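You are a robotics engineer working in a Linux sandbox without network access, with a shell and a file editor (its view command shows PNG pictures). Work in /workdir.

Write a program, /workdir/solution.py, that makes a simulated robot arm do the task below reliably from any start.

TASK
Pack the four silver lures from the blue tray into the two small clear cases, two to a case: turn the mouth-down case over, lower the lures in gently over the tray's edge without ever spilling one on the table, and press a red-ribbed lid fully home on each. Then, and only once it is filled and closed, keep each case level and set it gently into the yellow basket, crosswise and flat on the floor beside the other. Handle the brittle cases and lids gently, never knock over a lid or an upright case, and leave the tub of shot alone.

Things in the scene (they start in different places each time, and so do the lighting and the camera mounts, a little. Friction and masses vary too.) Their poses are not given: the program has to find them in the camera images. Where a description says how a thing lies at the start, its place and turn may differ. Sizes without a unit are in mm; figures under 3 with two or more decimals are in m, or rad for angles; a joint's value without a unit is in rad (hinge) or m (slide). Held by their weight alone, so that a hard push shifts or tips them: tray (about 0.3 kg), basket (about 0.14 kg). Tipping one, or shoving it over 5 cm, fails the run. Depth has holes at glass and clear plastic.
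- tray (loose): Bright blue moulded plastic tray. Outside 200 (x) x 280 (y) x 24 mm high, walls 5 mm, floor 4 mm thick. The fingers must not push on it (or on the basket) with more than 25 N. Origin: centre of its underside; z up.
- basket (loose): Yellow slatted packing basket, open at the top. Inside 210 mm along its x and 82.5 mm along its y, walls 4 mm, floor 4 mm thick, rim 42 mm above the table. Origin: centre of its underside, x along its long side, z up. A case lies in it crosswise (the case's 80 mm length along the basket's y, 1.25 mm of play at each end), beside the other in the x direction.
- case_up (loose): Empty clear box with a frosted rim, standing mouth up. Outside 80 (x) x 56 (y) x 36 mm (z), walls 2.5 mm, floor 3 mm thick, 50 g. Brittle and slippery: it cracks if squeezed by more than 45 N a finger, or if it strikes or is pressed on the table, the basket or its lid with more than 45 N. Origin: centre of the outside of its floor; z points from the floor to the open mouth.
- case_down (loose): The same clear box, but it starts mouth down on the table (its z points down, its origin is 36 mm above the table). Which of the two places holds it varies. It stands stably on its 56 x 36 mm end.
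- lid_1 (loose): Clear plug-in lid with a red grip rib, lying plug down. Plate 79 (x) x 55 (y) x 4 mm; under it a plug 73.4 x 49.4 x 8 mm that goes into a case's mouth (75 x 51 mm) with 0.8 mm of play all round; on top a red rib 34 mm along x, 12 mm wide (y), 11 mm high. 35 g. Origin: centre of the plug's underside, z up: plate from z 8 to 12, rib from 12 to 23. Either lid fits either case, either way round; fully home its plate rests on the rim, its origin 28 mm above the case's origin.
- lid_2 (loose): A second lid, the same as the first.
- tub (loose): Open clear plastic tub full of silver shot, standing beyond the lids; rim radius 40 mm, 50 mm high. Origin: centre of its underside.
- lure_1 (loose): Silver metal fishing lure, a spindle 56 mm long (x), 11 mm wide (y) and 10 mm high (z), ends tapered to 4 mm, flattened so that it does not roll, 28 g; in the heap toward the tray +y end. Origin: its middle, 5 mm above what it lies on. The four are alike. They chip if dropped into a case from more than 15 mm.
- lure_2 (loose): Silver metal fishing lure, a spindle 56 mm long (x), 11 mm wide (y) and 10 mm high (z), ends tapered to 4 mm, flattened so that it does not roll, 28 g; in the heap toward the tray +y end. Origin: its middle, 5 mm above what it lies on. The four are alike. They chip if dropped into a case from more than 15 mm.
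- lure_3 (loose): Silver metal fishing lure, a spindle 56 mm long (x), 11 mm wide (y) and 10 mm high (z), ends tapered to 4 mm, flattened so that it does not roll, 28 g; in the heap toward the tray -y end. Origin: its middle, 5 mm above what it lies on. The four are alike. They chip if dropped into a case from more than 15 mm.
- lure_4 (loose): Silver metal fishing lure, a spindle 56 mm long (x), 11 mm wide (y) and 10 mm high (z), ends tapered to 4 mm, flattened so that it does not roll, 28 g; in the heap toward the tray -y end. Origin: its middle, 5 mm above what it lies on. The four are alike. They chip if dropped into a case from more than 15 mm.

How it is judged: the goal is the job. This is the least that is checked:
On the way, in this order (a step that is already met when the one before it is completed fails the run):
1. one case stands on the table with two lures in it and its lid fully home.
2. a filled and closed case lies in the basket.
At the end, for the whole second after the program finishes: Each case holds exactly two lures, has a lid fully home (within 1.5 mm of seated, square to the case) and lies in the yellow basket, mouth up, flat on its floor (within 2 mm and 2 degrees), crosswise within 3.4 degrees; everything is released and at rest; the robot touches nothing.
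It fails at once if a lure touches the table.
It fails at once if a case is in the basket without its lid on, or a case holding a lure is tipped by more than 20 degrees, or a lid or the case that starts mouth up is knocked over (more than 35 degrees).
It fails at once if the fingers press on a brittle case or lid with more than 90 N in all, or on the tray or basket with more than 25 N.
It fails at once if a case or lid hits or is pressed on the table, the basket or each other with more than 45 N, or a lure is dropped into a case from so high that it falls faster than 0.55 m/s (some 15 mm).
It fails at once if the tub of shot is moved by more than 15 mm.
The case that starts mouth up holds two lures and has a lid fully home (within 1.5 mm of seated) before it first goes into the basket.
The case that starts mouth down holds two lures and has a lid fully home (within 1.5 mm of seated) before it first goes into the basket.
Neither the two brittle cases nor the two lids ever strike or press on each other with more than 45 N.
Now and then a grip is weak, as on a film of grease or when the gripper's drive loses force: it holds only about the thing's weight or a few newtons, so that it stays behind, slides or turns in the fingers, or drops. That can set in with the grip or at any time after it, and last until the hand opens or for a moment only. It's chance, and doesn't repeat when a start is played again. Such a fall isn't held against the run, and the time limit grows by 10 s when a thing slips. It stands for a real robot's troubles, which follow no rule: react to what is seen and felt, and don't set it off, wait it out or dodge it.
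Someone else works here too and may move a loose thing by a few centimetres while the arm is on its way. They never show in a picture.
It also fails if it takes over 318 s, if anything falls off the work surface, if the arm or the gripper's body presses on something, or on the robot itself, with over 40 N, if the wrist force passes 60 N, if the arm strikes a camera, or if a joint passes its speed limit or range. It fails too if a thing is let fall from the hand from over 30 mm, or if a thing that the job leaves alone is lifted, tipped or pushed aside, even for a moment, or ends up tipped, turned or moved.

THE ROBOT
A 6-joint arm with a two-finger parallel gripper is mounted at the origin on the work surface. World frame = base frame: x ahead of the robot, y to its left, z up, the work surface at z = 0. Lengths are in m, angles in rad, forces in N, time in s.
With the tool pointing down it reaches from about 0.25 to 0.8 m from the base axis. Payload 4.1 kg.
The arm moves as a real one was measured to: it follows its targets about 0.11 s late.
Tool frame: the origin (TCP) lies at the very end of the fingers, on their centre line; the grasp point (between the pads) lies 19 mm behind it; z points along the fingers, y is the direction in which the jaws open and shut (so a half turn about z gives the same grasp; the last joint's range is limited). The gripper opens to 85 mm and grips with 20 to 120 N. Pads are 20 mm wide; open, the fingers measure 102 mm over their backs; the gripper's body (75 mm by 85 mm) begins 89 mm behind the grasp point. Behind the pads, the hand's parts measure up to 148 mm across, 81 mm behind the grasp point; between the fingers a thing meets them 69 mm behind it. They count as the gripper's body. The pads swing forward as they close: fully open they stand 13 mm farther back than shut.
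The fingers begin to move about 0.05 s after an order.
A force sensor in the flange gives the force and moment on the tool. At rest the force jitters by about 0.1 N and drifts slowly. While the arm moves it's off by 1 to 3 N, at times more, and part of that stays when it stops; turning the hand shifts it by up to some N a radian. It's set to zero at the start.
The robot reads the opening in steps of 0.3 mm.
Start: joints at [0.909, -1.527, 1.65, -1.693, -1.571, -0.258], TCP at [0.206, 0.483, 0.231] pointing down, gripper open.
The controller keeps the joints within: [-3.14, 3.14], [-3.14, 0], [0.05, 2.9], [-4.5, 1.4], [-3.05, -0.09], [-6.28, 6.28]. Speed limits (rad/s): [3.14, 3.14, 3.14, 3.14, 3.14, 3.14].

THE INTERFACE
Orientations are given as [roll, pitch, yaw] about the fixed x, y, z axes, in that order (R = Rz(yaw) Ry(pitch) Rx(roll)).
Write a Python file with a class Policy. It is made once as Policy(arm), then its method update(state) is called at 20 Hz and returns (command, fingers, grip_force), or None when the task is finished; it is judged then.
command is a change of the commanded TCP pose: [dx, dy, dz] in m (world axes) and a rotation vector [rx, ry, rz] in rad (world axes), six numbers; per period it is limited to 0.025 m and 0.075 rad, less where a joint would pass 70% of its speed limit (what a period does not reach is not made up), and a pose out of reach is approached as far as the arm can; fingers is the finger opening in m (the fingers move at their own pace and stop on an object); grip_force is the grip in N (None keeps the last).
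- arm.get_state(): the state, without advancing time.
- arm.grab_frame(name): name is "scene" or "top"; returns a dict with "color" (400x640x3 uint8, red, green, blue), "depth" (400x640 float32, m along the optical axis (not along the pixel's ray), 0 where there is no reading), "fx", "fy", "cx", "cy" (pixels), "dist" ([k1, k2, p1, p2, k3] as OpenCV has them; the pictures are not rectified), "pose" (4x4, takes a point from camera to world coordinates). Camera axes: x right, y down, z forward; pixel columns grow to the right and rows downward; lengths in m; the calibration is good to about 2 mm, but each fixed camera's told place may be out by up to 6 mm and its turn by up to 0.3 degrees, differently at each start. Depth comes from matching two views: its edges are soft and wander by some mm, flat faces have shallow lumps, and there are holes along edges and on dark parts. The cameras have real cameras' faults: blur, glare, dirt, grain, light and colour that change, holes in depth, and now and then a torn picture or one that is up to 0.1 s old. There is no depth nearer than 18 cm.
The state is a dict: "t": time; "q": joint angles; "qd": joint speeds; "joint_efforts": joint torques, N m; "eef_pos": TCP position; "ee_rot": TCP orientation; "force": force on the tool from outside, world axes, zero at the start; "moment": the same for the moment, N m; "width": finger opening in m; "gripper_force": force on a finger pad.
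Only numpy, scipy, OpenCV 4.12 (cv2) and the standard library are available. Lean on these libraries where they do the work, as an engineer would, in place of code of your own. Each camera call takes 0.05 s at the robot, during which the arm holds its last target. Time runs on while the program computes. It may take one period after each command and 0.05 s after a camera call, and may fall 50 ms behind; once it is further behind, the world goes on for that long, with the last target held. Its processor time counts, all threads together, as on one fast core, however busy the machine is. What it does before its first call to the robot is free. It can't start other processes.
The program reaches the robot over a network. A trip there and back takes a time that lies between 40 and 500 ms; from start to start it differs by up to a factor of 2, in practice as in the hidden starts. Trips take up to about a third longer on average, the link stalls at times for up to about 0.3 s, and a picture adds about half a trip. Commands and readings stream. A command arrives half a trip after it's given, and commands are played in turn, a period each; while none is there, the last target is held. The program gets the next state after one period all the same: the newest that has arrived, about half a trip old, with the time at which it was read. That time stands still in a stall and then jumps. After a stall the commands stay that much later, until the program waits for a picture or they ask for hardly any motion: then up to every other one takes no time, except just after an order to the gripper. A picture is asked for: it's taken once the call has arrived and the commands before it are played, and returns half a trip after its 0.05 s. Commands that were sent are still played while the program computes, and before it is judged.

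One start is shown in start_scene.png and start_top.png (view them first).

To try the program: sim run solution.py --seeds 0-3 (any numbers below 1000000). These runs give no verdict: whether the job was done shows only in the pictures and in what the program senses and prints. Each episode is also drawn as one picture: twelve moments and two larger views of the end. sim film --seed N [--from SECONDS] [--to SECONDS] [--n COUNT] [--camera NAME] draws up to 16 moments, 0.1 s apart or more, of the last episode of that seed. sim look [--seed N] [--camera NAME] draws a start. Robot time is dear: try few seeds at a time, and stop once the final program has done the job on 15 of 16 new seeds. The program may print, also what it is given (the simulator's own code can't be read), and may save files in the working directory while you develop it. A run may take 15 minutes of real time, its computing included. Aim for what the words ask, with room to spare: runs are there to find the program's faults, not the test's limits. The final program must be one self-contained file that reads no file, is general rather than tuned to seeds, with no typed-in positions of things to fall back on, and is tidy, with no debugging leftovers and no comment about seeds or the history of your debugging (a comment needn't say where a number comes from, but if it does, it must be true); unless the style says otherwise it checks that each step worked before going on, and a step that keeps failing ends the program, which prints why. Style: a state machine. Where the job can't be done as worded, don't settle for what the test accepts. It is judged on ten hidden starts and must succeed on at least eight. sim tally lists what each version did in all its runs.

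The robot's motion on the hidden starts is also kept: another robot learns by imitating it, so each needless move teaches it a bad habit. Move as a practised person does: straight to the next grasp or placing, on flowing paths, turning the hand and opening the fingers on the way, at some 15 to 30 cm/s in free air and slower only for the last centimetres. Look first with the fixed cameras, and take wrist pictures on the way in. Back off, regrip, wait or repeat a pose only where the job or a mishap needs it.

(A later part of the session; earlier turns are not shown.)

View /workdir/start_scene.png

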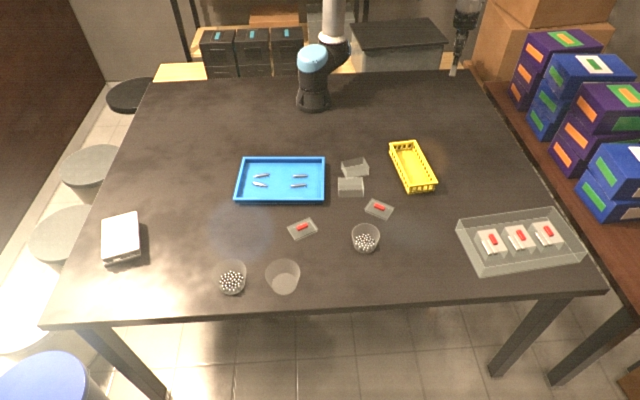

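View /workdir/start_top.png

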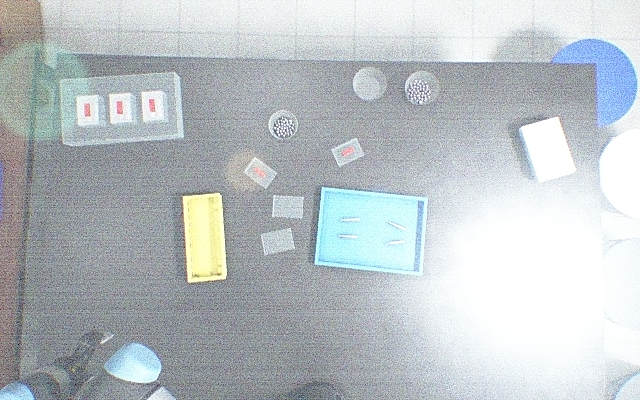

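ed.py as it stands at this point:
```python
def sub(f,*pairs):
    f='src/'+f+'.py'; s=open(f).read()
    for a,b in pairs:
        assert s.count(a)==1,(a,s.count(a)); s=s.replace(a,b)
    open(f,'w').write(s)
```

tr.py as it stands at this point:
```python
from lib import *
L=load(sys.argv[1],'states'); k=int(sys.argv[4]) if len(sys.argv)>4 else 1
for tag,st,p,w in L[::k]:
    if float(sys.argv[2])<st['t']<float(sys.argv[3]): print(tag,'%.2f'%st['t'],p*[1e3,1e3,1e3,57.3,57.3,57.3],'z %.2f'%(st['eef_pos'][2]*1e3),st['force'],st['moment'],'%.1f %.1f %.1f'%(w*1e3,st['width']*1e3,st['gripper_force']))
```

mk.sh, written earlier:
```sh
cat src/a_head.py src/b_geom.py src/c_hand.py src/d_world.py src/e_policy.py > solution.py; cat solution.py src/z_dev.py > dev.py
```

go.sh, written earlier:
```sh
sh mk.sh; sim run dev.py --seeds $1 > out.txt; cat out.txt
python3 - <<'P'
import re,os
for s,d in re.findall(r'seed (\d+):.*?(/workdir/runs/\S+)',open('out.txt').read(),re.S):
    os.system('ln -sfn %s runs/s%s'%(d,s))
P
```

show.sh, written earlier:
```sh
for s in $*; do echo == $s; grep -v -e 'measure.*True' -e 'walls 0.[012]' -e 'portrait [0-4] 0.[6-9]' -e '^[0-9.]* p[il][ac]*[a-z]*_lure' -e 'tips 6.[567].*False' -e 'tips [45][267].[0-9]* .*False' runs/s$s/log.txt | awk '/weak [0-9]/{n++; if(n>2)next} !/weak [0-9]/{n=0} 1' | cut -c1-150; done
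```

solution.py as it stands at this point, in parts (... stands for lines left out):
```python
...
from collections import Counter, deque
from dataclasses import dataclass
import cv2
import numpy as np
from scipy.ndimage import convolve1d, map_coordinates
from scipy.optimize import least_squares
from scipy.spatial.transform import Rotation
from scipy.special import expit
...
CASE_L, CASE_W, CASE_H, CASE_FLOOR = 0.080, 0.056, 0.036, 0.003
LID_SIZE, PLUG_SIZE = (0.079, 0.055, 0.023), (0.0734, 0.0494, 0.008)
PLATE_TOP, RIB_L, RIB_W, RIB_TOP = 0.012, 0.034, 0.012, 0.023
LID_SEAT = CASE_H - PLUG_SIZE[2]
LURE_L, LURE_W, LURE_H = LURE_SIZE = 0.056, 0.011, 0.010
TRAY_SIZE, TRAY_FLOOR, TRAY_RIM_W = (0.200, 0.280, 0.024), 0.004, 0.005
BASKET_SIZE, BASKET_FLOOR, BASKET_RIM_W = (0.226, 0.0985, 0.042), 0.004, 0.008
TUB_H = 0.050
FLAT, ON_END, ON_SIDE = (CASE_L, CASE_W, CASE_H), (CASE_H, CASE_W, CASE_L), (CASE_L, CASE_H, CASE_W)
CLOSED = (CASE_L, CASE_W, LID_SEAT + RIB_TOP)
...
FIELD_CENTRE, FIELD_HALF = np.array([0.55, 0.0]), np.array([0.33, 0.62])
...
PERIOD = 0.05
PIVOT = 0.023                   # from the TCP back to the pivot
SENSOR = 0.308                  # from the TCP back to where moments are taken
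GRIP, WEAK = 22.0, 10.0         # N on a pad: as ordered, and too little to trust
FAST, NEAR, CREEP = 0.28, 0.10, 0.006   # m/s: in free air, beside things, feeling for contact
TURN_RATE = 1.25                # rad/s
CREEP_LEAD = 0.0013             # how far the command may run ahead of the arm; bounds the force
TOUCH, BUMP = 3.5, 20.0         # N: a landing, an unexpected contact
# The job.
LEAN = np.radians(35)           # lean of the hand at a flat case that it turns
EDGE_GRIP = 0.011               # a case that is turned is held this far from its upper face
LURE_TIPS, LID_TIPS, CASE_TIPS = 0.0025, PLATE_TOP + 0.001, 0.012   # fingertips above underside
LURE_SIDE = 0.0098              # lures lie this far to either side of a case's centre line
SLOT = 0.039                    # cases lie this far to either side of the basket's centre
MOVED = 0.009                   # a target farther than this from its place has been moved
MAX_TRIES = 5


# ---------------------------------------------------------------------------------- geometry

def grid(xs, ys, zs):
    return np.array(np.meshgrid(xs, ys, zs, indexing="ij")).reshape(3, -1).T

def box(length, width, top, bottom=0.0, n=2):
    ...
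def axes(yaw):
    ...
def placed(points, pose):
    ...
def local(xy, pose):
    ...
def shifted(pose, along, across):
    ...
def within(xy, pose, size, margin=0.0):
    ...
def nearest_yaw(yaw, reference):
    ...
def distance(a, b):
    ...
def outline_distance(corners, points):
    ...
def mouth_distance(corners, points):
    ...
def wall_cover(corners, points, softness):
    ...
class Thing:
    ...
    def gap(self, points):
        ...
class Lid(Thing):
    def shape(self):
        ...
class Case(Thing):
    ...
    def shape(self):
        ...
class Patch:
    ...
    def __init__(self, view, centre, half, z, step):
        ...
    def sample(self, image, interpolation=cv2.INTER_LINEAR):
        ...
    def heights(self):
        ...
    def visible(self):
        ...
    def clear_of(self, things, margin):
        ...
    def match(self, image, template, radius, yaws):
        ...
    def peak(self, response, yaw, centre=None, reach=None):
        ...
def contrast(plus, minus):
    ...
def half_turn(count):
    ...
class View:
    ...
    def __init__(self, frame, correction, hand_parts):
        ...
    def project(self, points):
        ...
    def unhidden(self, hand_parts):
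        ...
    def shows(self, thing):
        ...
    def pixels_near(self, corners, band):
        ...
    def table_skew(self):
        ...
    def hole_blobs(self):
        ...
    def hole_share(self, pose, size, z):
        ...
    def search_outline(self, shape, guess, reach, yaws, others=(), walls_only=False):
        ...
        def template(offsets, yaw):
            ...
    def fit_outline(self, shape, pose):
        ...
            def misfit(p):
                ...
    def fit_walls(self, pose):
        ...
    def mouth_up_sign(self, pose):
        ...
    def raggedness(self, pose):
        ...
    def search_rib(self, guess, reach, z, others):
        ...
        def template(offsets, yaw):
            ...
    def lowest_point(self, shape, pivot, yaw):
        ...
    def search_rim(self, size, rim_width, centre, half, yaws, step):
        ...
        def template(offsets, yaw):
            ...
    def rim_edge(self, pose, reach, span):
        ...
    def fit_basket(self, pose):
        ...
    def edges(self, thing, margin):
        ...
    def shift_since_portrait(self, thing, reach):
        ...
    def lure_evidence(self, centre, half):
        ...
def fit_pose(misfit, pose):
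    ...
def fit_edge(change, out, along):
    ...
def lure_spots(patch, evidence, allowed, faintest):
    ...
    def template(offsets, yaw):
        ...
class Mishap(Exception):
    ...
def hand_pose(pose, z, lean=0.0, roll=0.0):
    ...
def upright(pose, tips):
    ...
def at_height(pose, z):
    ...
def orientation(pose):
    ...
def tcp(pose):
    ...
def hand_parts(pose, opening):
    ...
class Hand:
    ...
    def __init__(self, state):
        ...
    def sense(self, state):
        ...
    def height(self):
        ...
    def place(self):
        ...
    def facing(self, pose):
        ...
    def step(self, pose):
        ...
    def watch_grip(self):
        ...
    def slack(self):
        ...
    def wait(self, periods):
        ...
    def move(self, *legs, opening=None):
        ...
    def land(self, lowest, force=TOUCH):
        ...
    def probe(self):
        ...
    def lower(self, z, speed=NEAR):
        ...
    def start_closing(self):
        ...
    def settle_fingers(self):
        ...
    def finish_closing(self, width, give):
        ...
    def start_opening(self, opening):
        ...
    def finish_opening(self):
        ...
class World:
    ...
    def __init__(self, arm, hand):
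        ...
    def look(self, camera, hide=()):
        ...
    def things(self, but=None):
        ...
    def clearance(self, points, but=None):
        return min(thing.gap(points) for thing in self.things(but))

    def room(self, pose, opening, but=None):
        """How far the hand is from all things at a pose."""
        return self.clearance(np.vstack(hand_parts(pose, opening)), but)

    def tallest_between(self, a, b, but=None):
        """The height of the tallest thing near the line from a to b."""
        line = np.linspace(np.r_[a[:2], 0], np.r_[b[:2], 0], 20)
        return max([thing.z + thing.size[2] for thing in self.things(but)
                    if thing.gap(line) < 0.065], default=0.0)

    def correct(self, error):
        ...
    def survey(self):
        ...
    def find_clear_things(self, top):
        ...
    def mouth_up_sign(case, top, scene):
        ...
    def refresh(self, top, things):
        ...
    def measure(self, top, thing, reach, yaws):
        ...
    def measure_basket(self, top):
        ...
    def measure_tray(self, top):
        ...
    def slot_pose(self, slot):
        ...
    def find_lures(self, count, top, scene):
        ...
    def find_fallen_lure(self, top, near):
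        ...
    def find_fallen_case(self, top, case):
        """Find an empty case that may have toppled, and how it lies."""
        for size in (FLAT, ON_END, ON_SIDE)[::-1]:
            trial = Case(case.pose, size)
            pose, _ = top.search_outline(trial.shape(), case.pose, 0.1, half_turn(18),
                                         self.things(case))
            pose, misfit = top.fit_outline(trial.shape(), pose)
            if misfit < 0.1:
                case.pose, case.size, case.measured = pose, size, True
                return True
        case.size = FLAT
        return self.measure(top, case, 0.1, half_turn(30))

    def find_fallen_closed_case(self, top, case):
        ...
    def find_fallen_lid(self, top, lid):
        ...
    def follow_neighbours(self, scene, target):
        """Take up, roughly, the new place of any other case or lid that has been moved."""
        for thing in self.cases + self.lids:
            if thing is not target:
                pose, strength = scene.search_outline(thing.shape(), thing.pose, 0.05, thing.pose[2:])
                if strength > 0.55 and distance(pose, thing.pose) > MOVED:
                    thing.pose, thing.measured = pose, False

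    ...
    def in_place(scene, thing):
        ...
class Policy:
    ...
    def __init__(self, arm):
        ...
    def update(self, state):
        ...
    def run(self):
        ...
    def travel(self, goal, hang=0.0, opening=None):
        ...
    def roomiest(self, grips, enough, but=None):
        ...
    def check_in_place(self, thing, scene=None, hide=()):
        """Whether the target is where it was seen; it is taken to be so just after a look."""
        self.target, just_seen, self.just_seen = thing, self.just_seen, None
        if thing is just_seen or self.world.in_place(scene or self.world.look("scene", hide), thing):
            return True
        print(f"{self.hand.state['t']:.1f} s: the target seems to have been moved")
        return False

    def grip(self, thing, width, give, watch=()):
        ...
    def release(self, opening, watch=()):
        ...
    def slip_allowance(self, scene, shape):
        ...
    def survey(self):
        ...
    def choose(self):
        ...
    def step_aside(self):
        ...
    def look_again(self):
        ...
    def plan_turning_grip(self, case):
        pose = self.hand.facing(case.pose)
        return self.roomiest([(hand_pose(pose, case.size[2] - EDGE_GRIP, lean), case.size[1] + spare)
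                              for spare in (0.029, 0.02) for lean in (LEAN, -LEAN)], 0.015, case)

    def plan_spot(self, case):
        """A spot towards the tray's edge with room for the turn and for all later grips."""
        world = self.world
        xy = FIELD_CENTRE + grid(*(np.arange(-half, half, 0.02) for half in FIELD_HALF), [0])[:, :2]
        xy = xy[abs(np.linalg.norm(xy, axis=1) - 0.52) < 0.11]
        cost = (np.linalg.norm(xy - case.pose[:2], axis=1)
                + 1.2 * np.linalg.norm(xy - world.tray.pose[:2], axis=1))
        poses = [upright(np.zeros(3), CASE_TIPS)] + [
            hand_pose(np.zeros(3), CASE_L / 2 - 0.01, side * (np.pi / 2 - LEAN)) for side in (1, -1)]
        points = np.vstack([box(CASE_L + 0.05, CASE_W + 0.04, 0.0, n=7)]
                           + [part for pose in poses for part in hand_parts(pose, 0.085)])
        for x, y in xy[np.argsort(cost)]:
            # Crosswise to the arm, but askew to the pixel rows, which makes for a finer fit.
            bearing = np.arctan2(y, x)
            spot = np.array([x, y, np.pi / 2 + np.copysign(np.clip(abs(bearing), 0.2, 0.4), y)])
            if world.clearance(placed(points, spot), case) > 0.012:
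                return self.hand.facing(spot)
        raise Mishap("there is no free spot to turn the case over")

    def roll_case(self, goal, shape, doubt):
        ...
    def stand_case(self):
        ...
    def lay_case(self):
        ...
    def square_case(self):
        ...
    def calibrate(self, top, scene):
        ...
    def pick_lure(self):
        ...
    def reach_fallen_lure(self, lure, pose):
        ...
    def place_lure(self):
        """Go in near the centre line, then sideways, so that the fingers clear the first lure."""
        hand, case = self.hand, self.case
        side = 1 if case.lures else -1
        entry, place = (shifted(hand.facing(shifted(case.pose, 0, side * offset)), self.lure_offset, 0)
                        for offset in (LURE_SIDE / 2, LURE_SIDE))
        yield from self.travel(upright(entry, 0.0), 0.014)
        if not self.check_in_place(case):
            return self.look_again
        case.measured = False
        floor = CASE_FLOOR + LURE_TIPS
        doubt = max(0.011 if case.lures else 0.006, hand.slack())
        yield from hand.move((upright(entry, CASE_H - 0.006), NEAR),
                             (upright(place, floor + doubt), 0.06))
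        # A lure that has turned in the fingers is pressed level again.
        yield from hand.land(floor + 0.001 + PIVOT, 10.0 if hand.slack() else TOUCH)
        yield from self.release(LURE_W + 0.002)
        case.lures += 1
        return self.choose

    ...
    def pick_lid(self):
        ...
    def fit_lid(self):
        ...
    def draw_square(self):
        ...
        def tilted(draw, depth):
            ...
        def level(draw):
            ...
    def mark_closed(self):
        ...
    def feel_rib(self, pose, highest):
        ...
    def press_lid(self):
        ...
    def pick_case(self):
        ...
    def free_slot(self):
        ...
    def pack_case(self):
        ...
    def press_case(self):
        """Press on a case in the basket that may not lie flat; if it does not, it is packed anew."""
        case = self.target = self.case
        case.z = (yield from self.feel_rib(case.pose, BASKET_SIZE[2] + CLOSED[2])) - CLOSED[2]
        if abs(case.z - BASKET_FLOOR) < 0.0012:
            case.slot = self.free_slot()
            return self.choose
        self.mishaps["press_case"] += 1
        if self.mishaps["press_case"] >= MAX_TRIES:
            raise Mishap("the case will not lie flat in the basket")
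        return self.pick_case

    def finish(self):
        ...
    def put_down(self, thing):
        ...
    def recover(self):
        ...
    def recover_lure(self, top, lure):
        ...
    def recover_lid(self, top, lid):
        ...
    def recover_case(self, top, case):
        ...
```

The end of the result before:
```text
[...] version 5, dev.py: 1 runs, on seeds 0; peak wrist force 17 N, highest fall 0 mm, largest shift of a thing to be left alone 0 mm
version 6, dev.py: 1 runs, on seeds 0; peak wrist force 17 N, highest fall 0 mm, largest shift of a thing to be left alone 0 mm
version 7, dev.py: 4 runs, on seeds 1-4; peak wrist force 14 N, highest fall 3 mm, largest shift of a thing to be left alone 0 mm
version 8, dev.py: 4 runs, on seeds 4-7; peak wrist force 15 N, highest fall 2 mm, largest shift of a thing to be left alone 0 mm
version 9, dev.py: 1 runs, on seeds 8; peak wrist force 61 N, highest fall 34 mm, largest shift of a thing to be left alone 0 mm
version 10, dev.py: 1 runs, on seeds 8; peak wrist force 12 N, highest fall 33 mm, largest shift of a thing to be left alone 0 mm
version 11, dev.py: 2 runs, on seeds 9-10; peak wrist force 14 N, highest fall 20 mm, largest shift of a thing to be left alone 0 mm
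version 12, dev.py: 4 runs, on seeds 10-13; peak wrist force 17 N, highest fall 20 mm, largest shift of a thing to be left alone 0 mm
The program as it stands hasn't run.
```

```bash
cd /workdir; cat > t.py <<'E'
from ed import sub
sub('a_head',("MAX_TRIES = 5\n","MAX_TRIES = 5                   # a state that has failed this often ends the program\n"))
sub('d_world',
("""    def tallest_between(self, a, b, but=None):""","""    def tallest_between(self, a, b):"""),
("""for thing in self.things(but)
                    if thing.gap(line)""","""for thing in self.things()
                    if thing.gap(line)"""),
("for size in (FLAT, ON_END, ON_SIDE)[::-1]:","for size in (ON_SIDE, ON_END, FLAT):"),
("""                pose, strength = scene.search_outline(thing.shape(), thing.pose, 0.05, thing.pose[2:])
""","""                pose, strength = scene.search_outline(thing.shape(), thing.pose, 0.05,
                                                      thing.pose[2:])
"""))
sub('e_policy',
("""        if thing is just_seen or self.world.in_place(scene or self.world.look("scene", hide), thing):
            return True
""","""        if thing is just_seen:
            return True
        if self.world.in_place(scene or self.world.look("scene", hide), thing):
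            return True
"""),
("""        return self.roomiest([(hand_pose(pose, case.size[2] - EDGE_GRIP, lean), case.size[1] + spare)
                              for spare in (0.029, 0.02) for lean in (LEAN, -LEAN)], 0.015, case)
""","""        grips = [(hand_pose(pose, case.size[2] - EDGE_GRIP, lean), case.size[1] + spare)
                 for spare in (0.029, 0.02) for lean in (LEAN, -LEAN)]
        return self.roomiest(grips, 0.015, case)
"""),
("""        poses = [upright(np.zeros(3), CASE_TIPS)] + [
            hand_pose(np.zeros(3), CASE_L / 2 - 0.01, side * (np.pi / 2 - LEAN)) for side in (1, -1)]
""","""        poses = [hand_pose(np.zeros(3), CASE_L / 2 - 0.01, side * (np.pi / 2 - LEAN))
                 for side in (1, -1)] + [upright(np.zeros(3), CASE_TIPS)]
"""),
("""        entry, place = (shifted(hand.facing(shifted(case.pose, 0, side * offset)), self.lure_offset, 0)
                        for offset in (LURE_SIDE / 2, LURE_SIDE))
""","""        lanes = [hand.facing(shifted(case.pose, 0, side * share * LURE_SIDE)) for share in (0.5, 1)]
        entry, place = (shifted(lane, self.lure_offset, 0) for lane in lanes)
"""),
('''"""Press on a case in the basket that may not lie flat; if it does not, it is packed anew."""''',
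 '''"""Press on a case in the basket that may not lie flat; if not, it is packed anew."""'''))
E
python3 t.py; sh mk.sh; awk 'length>100{print FILENAME":"NR}' solution.py; python3 -m pyflakes solution.py; sed -n 255,305p src/b_geom.py | head -0; sed -n 312,365p solution.py
python3 - <<'E'
import re
s=open('/workdir/solution.py').read()
for n in set(re.findall(r'\b[A-Z][A-Z_]{2,}\b',s))|set(re.findall(r'def (\w+)',s)):
    if len(re.findall(r'\b'+n+r'\b',s))<2: print('once',n)
E
```

```bash
cd /workdir; sh go.sh 14-17 "" | grep -v -e printed -e drawn; sh show.sh 14 15 16 17
```

```text
solution.py:1123:15: local variable 'world' is assigned to but never used

        radius = 0.065 + 1.1 * shape[:, 2].max()
        patch = Patch(self, guess, reach + radius, 0.0, 0.003)
        evidence = patch.sample(self.holes) * patch.visible() * patch.clear_of(others, 0.006)
        return patch.peak(*patch.match(evidence, template, radius, yaws), guess, reach)

    def fit_outline(self, shape, pose):
        """Fine pose of a clear shape, and the share of pixels near its outline that disagree.

        Outlines can be ragged on the inside, so that depth there counts for less."""
        for softness, inner_weight in ((1.0, 1.0), (0.4, 0.5), (0.15, 0.5)):
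            pixels, _ = self.pixels_near(self.project(placed(shape, pose)), 1.6 + softness)
            if len(pixels) < 60:
                return pose, 1.0
            hole = self.holes[pixels[:, 1], pixels[:, 0]]
            weight = np.where(hole > 0, 1.0, inner_weight)

            def misfit(p):
                d = outline_distance(self.project(placed(shape, p)), pixels)
                return weight * (expit(-d / softness) - hole)

            pose = fit_pose(misfit, pose)
        inside = outline_distance(self.project(placed(shape, pose)), pixels) < 0
        return pose, float(np.mean(inside != hole))

    def fit_walls(self, pose):
        """Fine pose of an open case whose floor leaves no hole, by the thin lines that its walls
        leave, and the share of those lines that is missing."""
        shape = box(*FLAT)
        for softness in (1.0, 0.5, 0.2):
            corners = self.project(placed(shape, pose))
            pixels, _ = self.pixels_near(corners, 6.0)
            pixels = pixels[mouth_distance(corners, pixels) > -3 * softness]
            if len(pixels) < 60:
                return pose, 1.0
            hole = self.holes[pixels[:, 1], pixels[:, 0]]
            pose = fit_pose(lambda p: wall_cover(self.project(placed(shape, p)), pixels, softness)
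                            - hole, pose)
        cover = wall_cover(self.project(placed(shape, pose)), pixels, 0.05)
        return pose, 1 - float(cover @ hole / max(cover.sum(), 10))

    def mouth_up_sign(self, pose):
        """Positive if a flat case looks mouth up from the side: its floor is its lightest part."""
        patch = Patch(self, pose, 0.1, 0.0, 0.002)
        pixels = np.dstack(patch.maps).reshape(-1, 2)
        low, high = (outline_distance(self.project(placed(box(CASE_L, CASE_W, z, z)[::2], pose)),
                                      pixels) for z in (0.0, CASE_H))
        green = patch.sample(self.colour[..., 1]).ravel().astype(float)
        base, top = green[(low < -1) & (high > 1)], green[(high < -1) & (low > 1)]
        return float(np.median(base) - np.median(top))

    def raggedness(self, pose):
        """Pixels with depth just inside a flat case's outline: from above, a mouth-down case
        has none."""
once TM_CCORR_NORMED
once INTER_LINEAR
once MORPH_OPEN
once CHAIN_APPROX_SIMPLE
once update
once RETR_EXTERNAL
once BORDER_CONSTANT
```

```text
seed 14: ran (97.82 s, 0.2 s of it while the program computed)
  peaks (forces smoothed over 0.04 s; joint_speed as a share of its limit): {'wrist_N': 16.81, 'joint_speed': 0.4}
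    /workdir/runs/1799222651_19369
    71.9 s: the target seems to have been moved
    Done: both cases are filled, closed and in the basket.
seed 15: ran (84.53 s, 0.15 s of it while the program computed)
  peaks (forces smoothed over 0.04 s; joint_speed as a share of its limit): {'wrist_N': 13.64, 'joint_speed': 0.4}
    /workdir/runs/1799222651_19367
    Done: both cases are filled, closed and in the basket.
seed 16: ran (101.38 s, 0.27 s of it while the program computed)
  peaks (forces smoothed over 0.04 s; joint_speed as a share of its limit): {'wrist_N': 16.05, 'joint_speed': 0.4}; upsets: ['case_up was moved 20 mm at 2.5 s']
    /workdir/runs/1799222651_19370
    69.1 s, fit_lid: the grip is weak
    Done: both cases are filled, closed and in the basket.
seed 17: ran (94.42 s, 0.15 s of it while the program computed)
  peaks (forces smoothed over 0.04 s; joint_speed as a share of its limit): {'wrist_N': 16.71, 'joint_speed': 0.44}
    /workdir/runs/1799222651_19368
    Done: both cases are filled, closed and in the basket.
4 run
== 14
0.0 survey
  lures [476. -72.  90.] [ 542. -184.   90.] [ 502. -186.  110.] [518. -56. 120.]
  correct [ 0.  -0.5]
0.4 stand_case
  slip 2.0
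  land t 8.4 tips 21.62 xy [385.5 227.1] touch True F 19.0 w 55.0
  correct [ 1.5 -4.4]
8.7 lay_case
  slip 0.0
  land t 15.1 tips 3.60 xy [380. 240.] touch True F 18.9 w 55.0
  correct [-0.1  0.2]
47.6 pick_lid
50.3 fit_lid
  land t 54.2 tips 48.65 xy [380. 240.] touch True F 6.9 w 10.0
  land t 56.2 tips 50.45 xy [378.5 239.8] touch False F -0.3 w 10.0
  land t 60.2 tips 41.23 xy [376.2 241.6] touch True F 13.7 w 10.0
60.8 pick_case
61.8 pack_case
  slip 0.0
  land t 67.7 tips 16.26 xy [522.  335.9] touch True F 7.1 w 54.7
67.9 pick_lid
67.9 look_again
70.4 pick_lid
  NOT in place [700.2  19.4  92.4]
71.9 look_again
73.7 pick_lid
76.5 fit_lid
  land t 80.9 tips 48.25 xy [426.2 100. ] touch True F 7.1 w 10.0
  land t 82.6 tips 50.02 xy [424.8 100.4] touch False F -0.5 w 10.0
  land t 86.9 tips 41.22 xy [423.4 102.9] touch True F 10.9 w 10.0
87.4 pick_case
88.4 pack_case
  slip 0.0
  land t 95.0 tips 16.23 xy [599.9 339.8] touch True F 7.3 w 54.7
95.3 finish
== 15
0.0 survey
  lures [564. -91.  90.] [608. -93.  80.] [ 574. -219.   90.] [ 618. -223.   90.]
  correct [ 0.5 -0.5]
0.4 stand_case
  slip 2.0
  land t 9.2 tips 19.32 xy [584.6 186.8] touch True F 15.0 w 55.0
  correct [ 0.4 -2.3]
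9.7 lay_case
  slip 2.0
  land t 16.6 tips 3.70 xy [580. 200.] touch True F 14.7 w 55.0
  correct [-1.   0.3]
  weak 44.41 w 10.0 f 13.4
  land t 48.8 tips 9.39 xy [445.3 154.7] touch True F 16.0 w 8.2
48.9 pick_lid
51.8 fit_lid
  land t 56.5 tips 41.13 xy [580. 200.] touch True F 8.9 w 10.0
57.1 pick_case
58.1 pack_case
  slip 0.0
  land t 64.4 tips 16.42 xy [550.1 440.3] touch True F 7.8 w 54.5
64.6 pick_lid
68.1 fit_lid
  land t 73.5 tips 41.20 xy [454.6 157.6] touch True F 12.2 w 10.0
74.0 pick_case
75.2 pack_case
  slip 0.0
  land t 81.8 tips 16.37 xy [475.2 443.1] touch True F 8.3 w 54.7
82.0 finish
== 16
0.0 survey
  lures [ 480. -241.   80.] [ 518. -271.   80.] [ 488. -377.   70.] [ 442. -373.   80.]
  correct [3.6 2.7]
0.5 stand_case
  slip 0.0
  land t 10.4 tips 14.34 xy [502.8  46.3] touch True F 14.8 w 55.0
  correct [-0.1  2.7]
10.7 lay_case
  slip 2.0
  land t 17.5 tips 3.53 xy [500.  60.] touch True F 13.5 w 55.0
  correct [1.  0.2]
    portrait 0 1.00
    portrait 0 1.00
  weak 47.30 w 10.8 f 1.3
  land t 49.5 tips 9.97 xy [523.2 -67.9] touch True F 17.4 w 8.0
49.6 pick_lid
52.1 fit_lid
  weak 52.33 w 11.1 f 12.5
  weak 52.39 w 11.1 f 12.3
  land t 57.1 tips 40.53 xy [500.  60.] touch False F 2.4 w 10.8
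57.6 pick_case
58.6 pack_case
  slip 0.0
  land t 65.2 tips 16.33 xy [501.9 395.8] touch True F 8.7 w 54.7
65.5 pick_lid
68.8 fit_lid
  weak 69.00 w 11.8 f 2.8
  weak 69.04 w 11.8 f 2.9
  MISHAP 69.1 the grip is weak
69.1 recover
  land t 73.3 tips 13.12 xy [698.3 165.4] touch False F 0.7 w 11.6
75.5 pick_lid
78.6 fit_lid
  land t 83.0 tips 48.61 xy [532.5 -70.7] touch True F 9.2 w 10.0
  land t 84.8 tips 50.37 xy [531.1 -69.9] touch False F 0.3 w 10.0
  land t 88.9 tips 41.13 xy [530.5 -67.1] touch True F 9.9 w 10.0
89.5 pick_case
90.6 pack_case
  slip 2.0
  land t 98.7 tips 16.29 xy [424.2 389.2] touch True F 11.0 w 54.7
98.9 finish
== 17
0.0 survey
  lures [ 513. -404.   80.] [ 553. -288.   80.] [ 513. -270.   70.] [ 471. -388.   70.]
  correct [ 3.2 -1.8]
0.4 stand_case
  slip 2.0
  land t 8.2 tips 21.81 xy [417.2 -53.7] touch True F 22.6 w 55.0
  correct [-0.5 -4.8]
8.6 lay_case
  slip 0.0
  land t 15.2 tips 3.65 xy [420. -40.] touch True F 12.4 w 55.0
  correct [3.2 0.9]
46.6 pick_lid
49.4 fit_lid
  land t 54.7 tips 41.26 xy [420. -40.] touch True F 14.5 w 10.0
55.3 pick_case
56.3 pack_case
  slip 0.0
  land t 62.9 tips 16.26 xy [447.6 294.1] touch True F 8.7 w 54.7
63.1 pick_lid
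66.2 fit_lid
  land t 71.8 tips 41.17 xy [540.4 -50.1] touch True F 9.1 w 10.0
72.4 pick_case
73.4 pack_case
  weak 73.58 w 55.8 f 4.8
  weak 73.63 w 55.8 f 4.7
  slip 9.3
  land t 82.7 tips 18.76 xy [372.6 292.3] touch True F 17.3 w 54.2
82.9 press_case
  land t 92.2 tips 54.59 xy [372.6 292.3] touch True F 14.0 w 0.0
92.2 finish
```

```bash
cd /workdir; grep drawn out.txt; cat runs/s14/log.txt | sed -n '/^47.6/,$p' | cut -c1-120; python3 tr.py 15 43.5 49.5 3
```

```text
seed 14 drawn, picture: /workdir/pics/film_38_14.png
seed 15 drawn, picture: /workdir/pics/film_38_15.png
seed 16 drawn, picture: /workdir/pics/film_38_16.png
seed 17 drawn, picture: /workdir/pics/film_38_17.png
47.6 pick_lid
    walls 0.09
  measure Case [380.  240.  112.4] True
50.3 fit_lid
  land t 54.2 tips 48.65 xy [380. 240.] touch True F 6.9 w 10.0
  land t 56.2 tips 50.45 xy [378.5 239.8] touch False F -0.3 w 10.0
  land t 58.8 tips 47.18 xy [376.2 241.6] touch False F -0.1 w 10.0
  land t 60.2 tips 41.23 xy [376.2 241.6] touch True F 13.7 w 10.0
60.8 pick_case
  measure Thing [560.9 337.7   2.6] True
61.8 pack_case
    portrait 0 0.82
  slip 0.0
  land t 65.4 tips 52.14 xy [522.  335.9] touch False F -0.8 w 54.7
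  land t 67.7 tips 16.26 xy [522.  335.9] touch True F 7.1 w 54.7
  measure Lid [700.2  19.4  92.4] True
67.9 pick_lid
67.9 look_again
  measure Case [426.2 100.   88.3] True
70.4 pick_lid
  NOT in place [700.2  19.4  92.4]
71.9 look_again
  measure Lid [700.2  19.3  92.2] True
73.7 pick_lid
  measure Case [426.2 100.   88.3] True
76.5 fit_lid
  land t 80.9 tips 48.25 xy [426.2 100. ] touch True F 7.1 w 10.0
  land t 82.6 tips 50.02 xy [424.8 100.4] touch False F -0.5 w 10.0
  land t 85.4 tips 47.18 xy [423.4 102.9] touch False F -0.2 w 10.0
  land t 86.9 tips 41.22 xy [423.4 102.9] touch True F 10.9 w 10.0
87.4 pick_case
  measure Thing [561.  337.9   2.8] True
88.4 pack_case
    portrait 0 0.72
  slip 0.0
  land t 92.7 tips 52.09 xy [599.9 339.8] touch False F -1.5 w 54.7
  land t 95.0 tips 16.23 xy [599.9 339.8] touch True F 7.3 w 54.7
95.3 finish
pick_lure 43.54 [ 573.84 -221.39   29.5    90.01    0.      0.  ] z 8.69 [-1.11  0.57  0.65] [0.02 0.01 0.02] 27.0 27.0 0.0
pick_lure 43.69 [ 573.84 -221.39   29.5    90.01    0.      0.  ] z 6.62 [-0.99  0.87  1.32] [0.01 0.02 0.01] 0.0 27.0 0.0
place_lure 43.96 [ 573.84 -221.39   29.68   90.01    0.      0.  ] z 6.64 [-0.64  0.5   1.75] [ 0.   -0.03  0.01] 0.0 8.7 24.5
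place_lure 44.11 [ 573.84 -221.39   36.16   90.01    0.      0.  ] z 6.68 [-0.75  0.68  0.47] [-0.03 -0.02  0.01] 0.0 8.7 24.3
place_lure 44.27 [ 573.84 -221.39   58.01   90.01    0.      0.  ] z 10.58 [-1.23 -0.09 -1.06] [ 0.   -0.01  0.04] 0.0 8.7 24.3
place_lure 44.41 [ 572.24 -216.51   83.83   90.23    0.      0.  ] z 25.53 [-1.39 -0.01 -2.1 ] [-0.01 -0.02  0.02] 0.0 10.0 13.4
place_lure 44.56 [ 563.06 -188.53   92.8    91.51    0.      0.  ] z 50.51 [-0.61 -1.77  1.52] [-0.13 -0.04  0.02] 0.0 8.2 27.4
place_lure 44.71 [ 550.05 -148.9    93.     93.33    0.      0.  ] z 66.89 [-0.21 -1.59  1.22] [-0.14 -0.03  0.01] 0.0 8.2 27.4
place_lure 44.86 [ 536.95 -108.99   93.     95.16    0.      0.  ] z 69.87 [-0.96 -0.52  0.08] [-0.02 -0.01  0.04] 0.0 8.2 27.4
place_lure 45.01 [523.86 -69.08  93.    96.99   0.     0.  ] z 70.06 [-0.45 -0.54  0.18] [0.05 0.02 0.02] 0.0 8.2 27.4
place_lure 45.17 [510.76 -29.18  93.    98.82   0.     0.  ] z 70.06 [-1.51 -0.15  0.46] [ 0.02 -0.03  0.04] 0.0 8.2 27.4
place_lure 45.32 [497.67  10.73  93.   100.65   0.     0.  ] z 70.05 [-1.   -0.93 -0.05] [0.02 0.01 0.02] 0.0 8.2 27.4
place_lure 45.47 [484.57  50.64  93.   102.48   0.     0.  ] z 70.04 [-0.65 -0.69  1.18] [0.02 0.   0.02] 0.0 8.2 27.4
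place_lure 45.61 [471.48  90.54  93.   104.31   0.     0.  ] z 70.02 [-0.8   0.01 -0.79] [ 0.   -0.03  0.04] 0.0 8.2 27.4
place_lure 45.76 [458.59 129.82  93.   106.11   0.     0.  ] z 70.01 [-0.71  0.01 -0.6 ] [ 0.01 -0.03  0.02] 0.0 8.2 27.4
place_lure 45.91 [450.76 153.67  93.   107.21   0.     0.  ] z 70.02 [-0.98 -0.78  0.2 ] [0.07 0.02 0.05] 0.0 8.2 27.4
place_lure 46.06 [449.95 156.16  92.82 107.32   0.     0.  ] z 70.02 [-1.83  1.42  1.04] [0.26 0.08 0.03] 0.0 8.2 27.4
place_lure 46.34 [449.95 156.16  87.01 107.32   0.     0.  ] z 69.87 [-1.65  0.47 -0.15] [ 0.   -0.01  0.02] 0.0 8.2 27.4
place_lure 46.49 [449.95 156.16  73.   107.32   0.     0.  ] z 66.55 [-0.89  0.13  0.67] [ 0.01 -0.01  0.03] 0.0 8.2 27.4
place_lure 46.63 [449.75 156.1   58.43 107.32   0.     0.  ] z 55.98 [-1.57  0.56  0.95] [ 0.03 -0.01  0.03] 0.0 8.2 27.4
place_lure 46.78 [447.96 155.54  47.46 107.32   0.     0.  ] z 41.45 [-1.48 -0.19  0.35] [ 0.02 -0.01  0.04] 0.0 8.2 27.4
place_lure 46.93 [445.75 154.85  40.89 107.32   0.     0.  ] z 28.83 [-1.71 -0.15  1.04] [ 0.03 -0.03  0.03] 0.0 8.2 27.4
place_lure 47.09 [445.27 154.7   39.5  107.32   0.     0.  ] z 20.07 [-1.21  0.22  0.13] [0.01 0.01 0.02] 0.0 8.2 27.4
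place_lure 47.23 [445.27 154.7   38.97 107.32   0.     0.  ] z 16.92 [-2.49  0.39  0.56] [ 0.01 -0.    0.05] 0.0 8.2 27.4
place_lure 47.38 [445.27 154.7   38.07 107.32   0.     0.  ] z 16.27 [-1.93  0.01  0.91] [ 0.01 -0.02  0.04] 0.0 8.2 27.4
place_lure 47.53 [445.27 154.7   37.17 107.32   0.     0.  ] z 15.43 [-2.33  0.76  0.65] [ 0.01 -0.03  0.04] 0.0 8.2 27.4
place_lure 47.69 [445.27 154.7   36.27 107.32   0.     0.  ] z 14.48 [-1.56  0.21  0.57] [0.01 0.   0.01] 0.0 8.2 27.4
place_lure 47.83 [445.27 154.7   35.37 107.32   0.     0.  ] z 13.64 [-1.74  0.44  0.91] [-0.   -0.01  0.03] 0.0 8.2 27.4
place_lure 47.99 [445.27 154.7   34.47 107.32   0.     0.  ] z 12.68 [-0.73  0.84  1.28] [ 0.01  0.01 -0.01] 0.0 8.2 27.4
place_lure 48.14 [445.27 154.7   33.57 107.32   0.     0.  ] z 11.78 [-1.56  0.64  1.82] [0.02 0.01 0.02] 0.0 8.2 27.4
place_lure 48.29 [445.27 154.7   32.67 107.32   0.     0.  ] z 10.89 [-1.3   0.57  0.56] [ 0.  0. -0.] 0.0 8.2 27.4
place_lure 48.43 [445.27 154.7   31.77 107.32   0.     0.  ] z 10.04 [-1.7   0.27  0.46] [ 0.02 -0.01  0.02] 0.0 8.2 27.4
place_lure 48.58 [445.27 154.7   32.3  107.32   0.     0.  ] z 9.30 [-3.58 -0.13  8.18] [-0.    0.44  0.06] 0.0 8.2 28.1
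place_lure 48.73 [445.27 154.7   32.3  107.32   0.     0.  ] z 9.28 [-2.68 -0.12  7.81] [0.08 0.18 0.04] 0.0 8.2 28.1
place_lure 48.88 [445.27 154.7   32.3  107.32   0.     0.  ] z 9.42 [-1.85 -0.12  2.46] [ 0.04 -0.09  0.04] 13.0 8.2 27.6
pick_lid 49.03 [445.27 154.7   38.03 107.32   0.     0.  ] z 9.31 [-1.85 -0.08  1.21] [ 0.02 -0.01  0.04] 13.0 13.1 0.0
pick_lid 49.19 [446.48 155.03  61.4  107.35   0.     0.  ] z 12.17 [-0.99  0.46 -0.68] [-0.02 -0.03  0.01] 13.0 13.1 0.0
pick_lid 49.34 [465.18 160.17  77.55 107.79   0.     0.  ] z 29.33 [-2.9  -0.06 -0.12] [-0.02  0.04  0.02] 30.0 13.1 0.0
pick_lid 49.48 [503.72 170.77  79.   108.69   0.     0.  ] z 48.86 [-3.64 -0.29  1.03] [-0.04  0.18  0.04] 30.0 25.2 0.0
```

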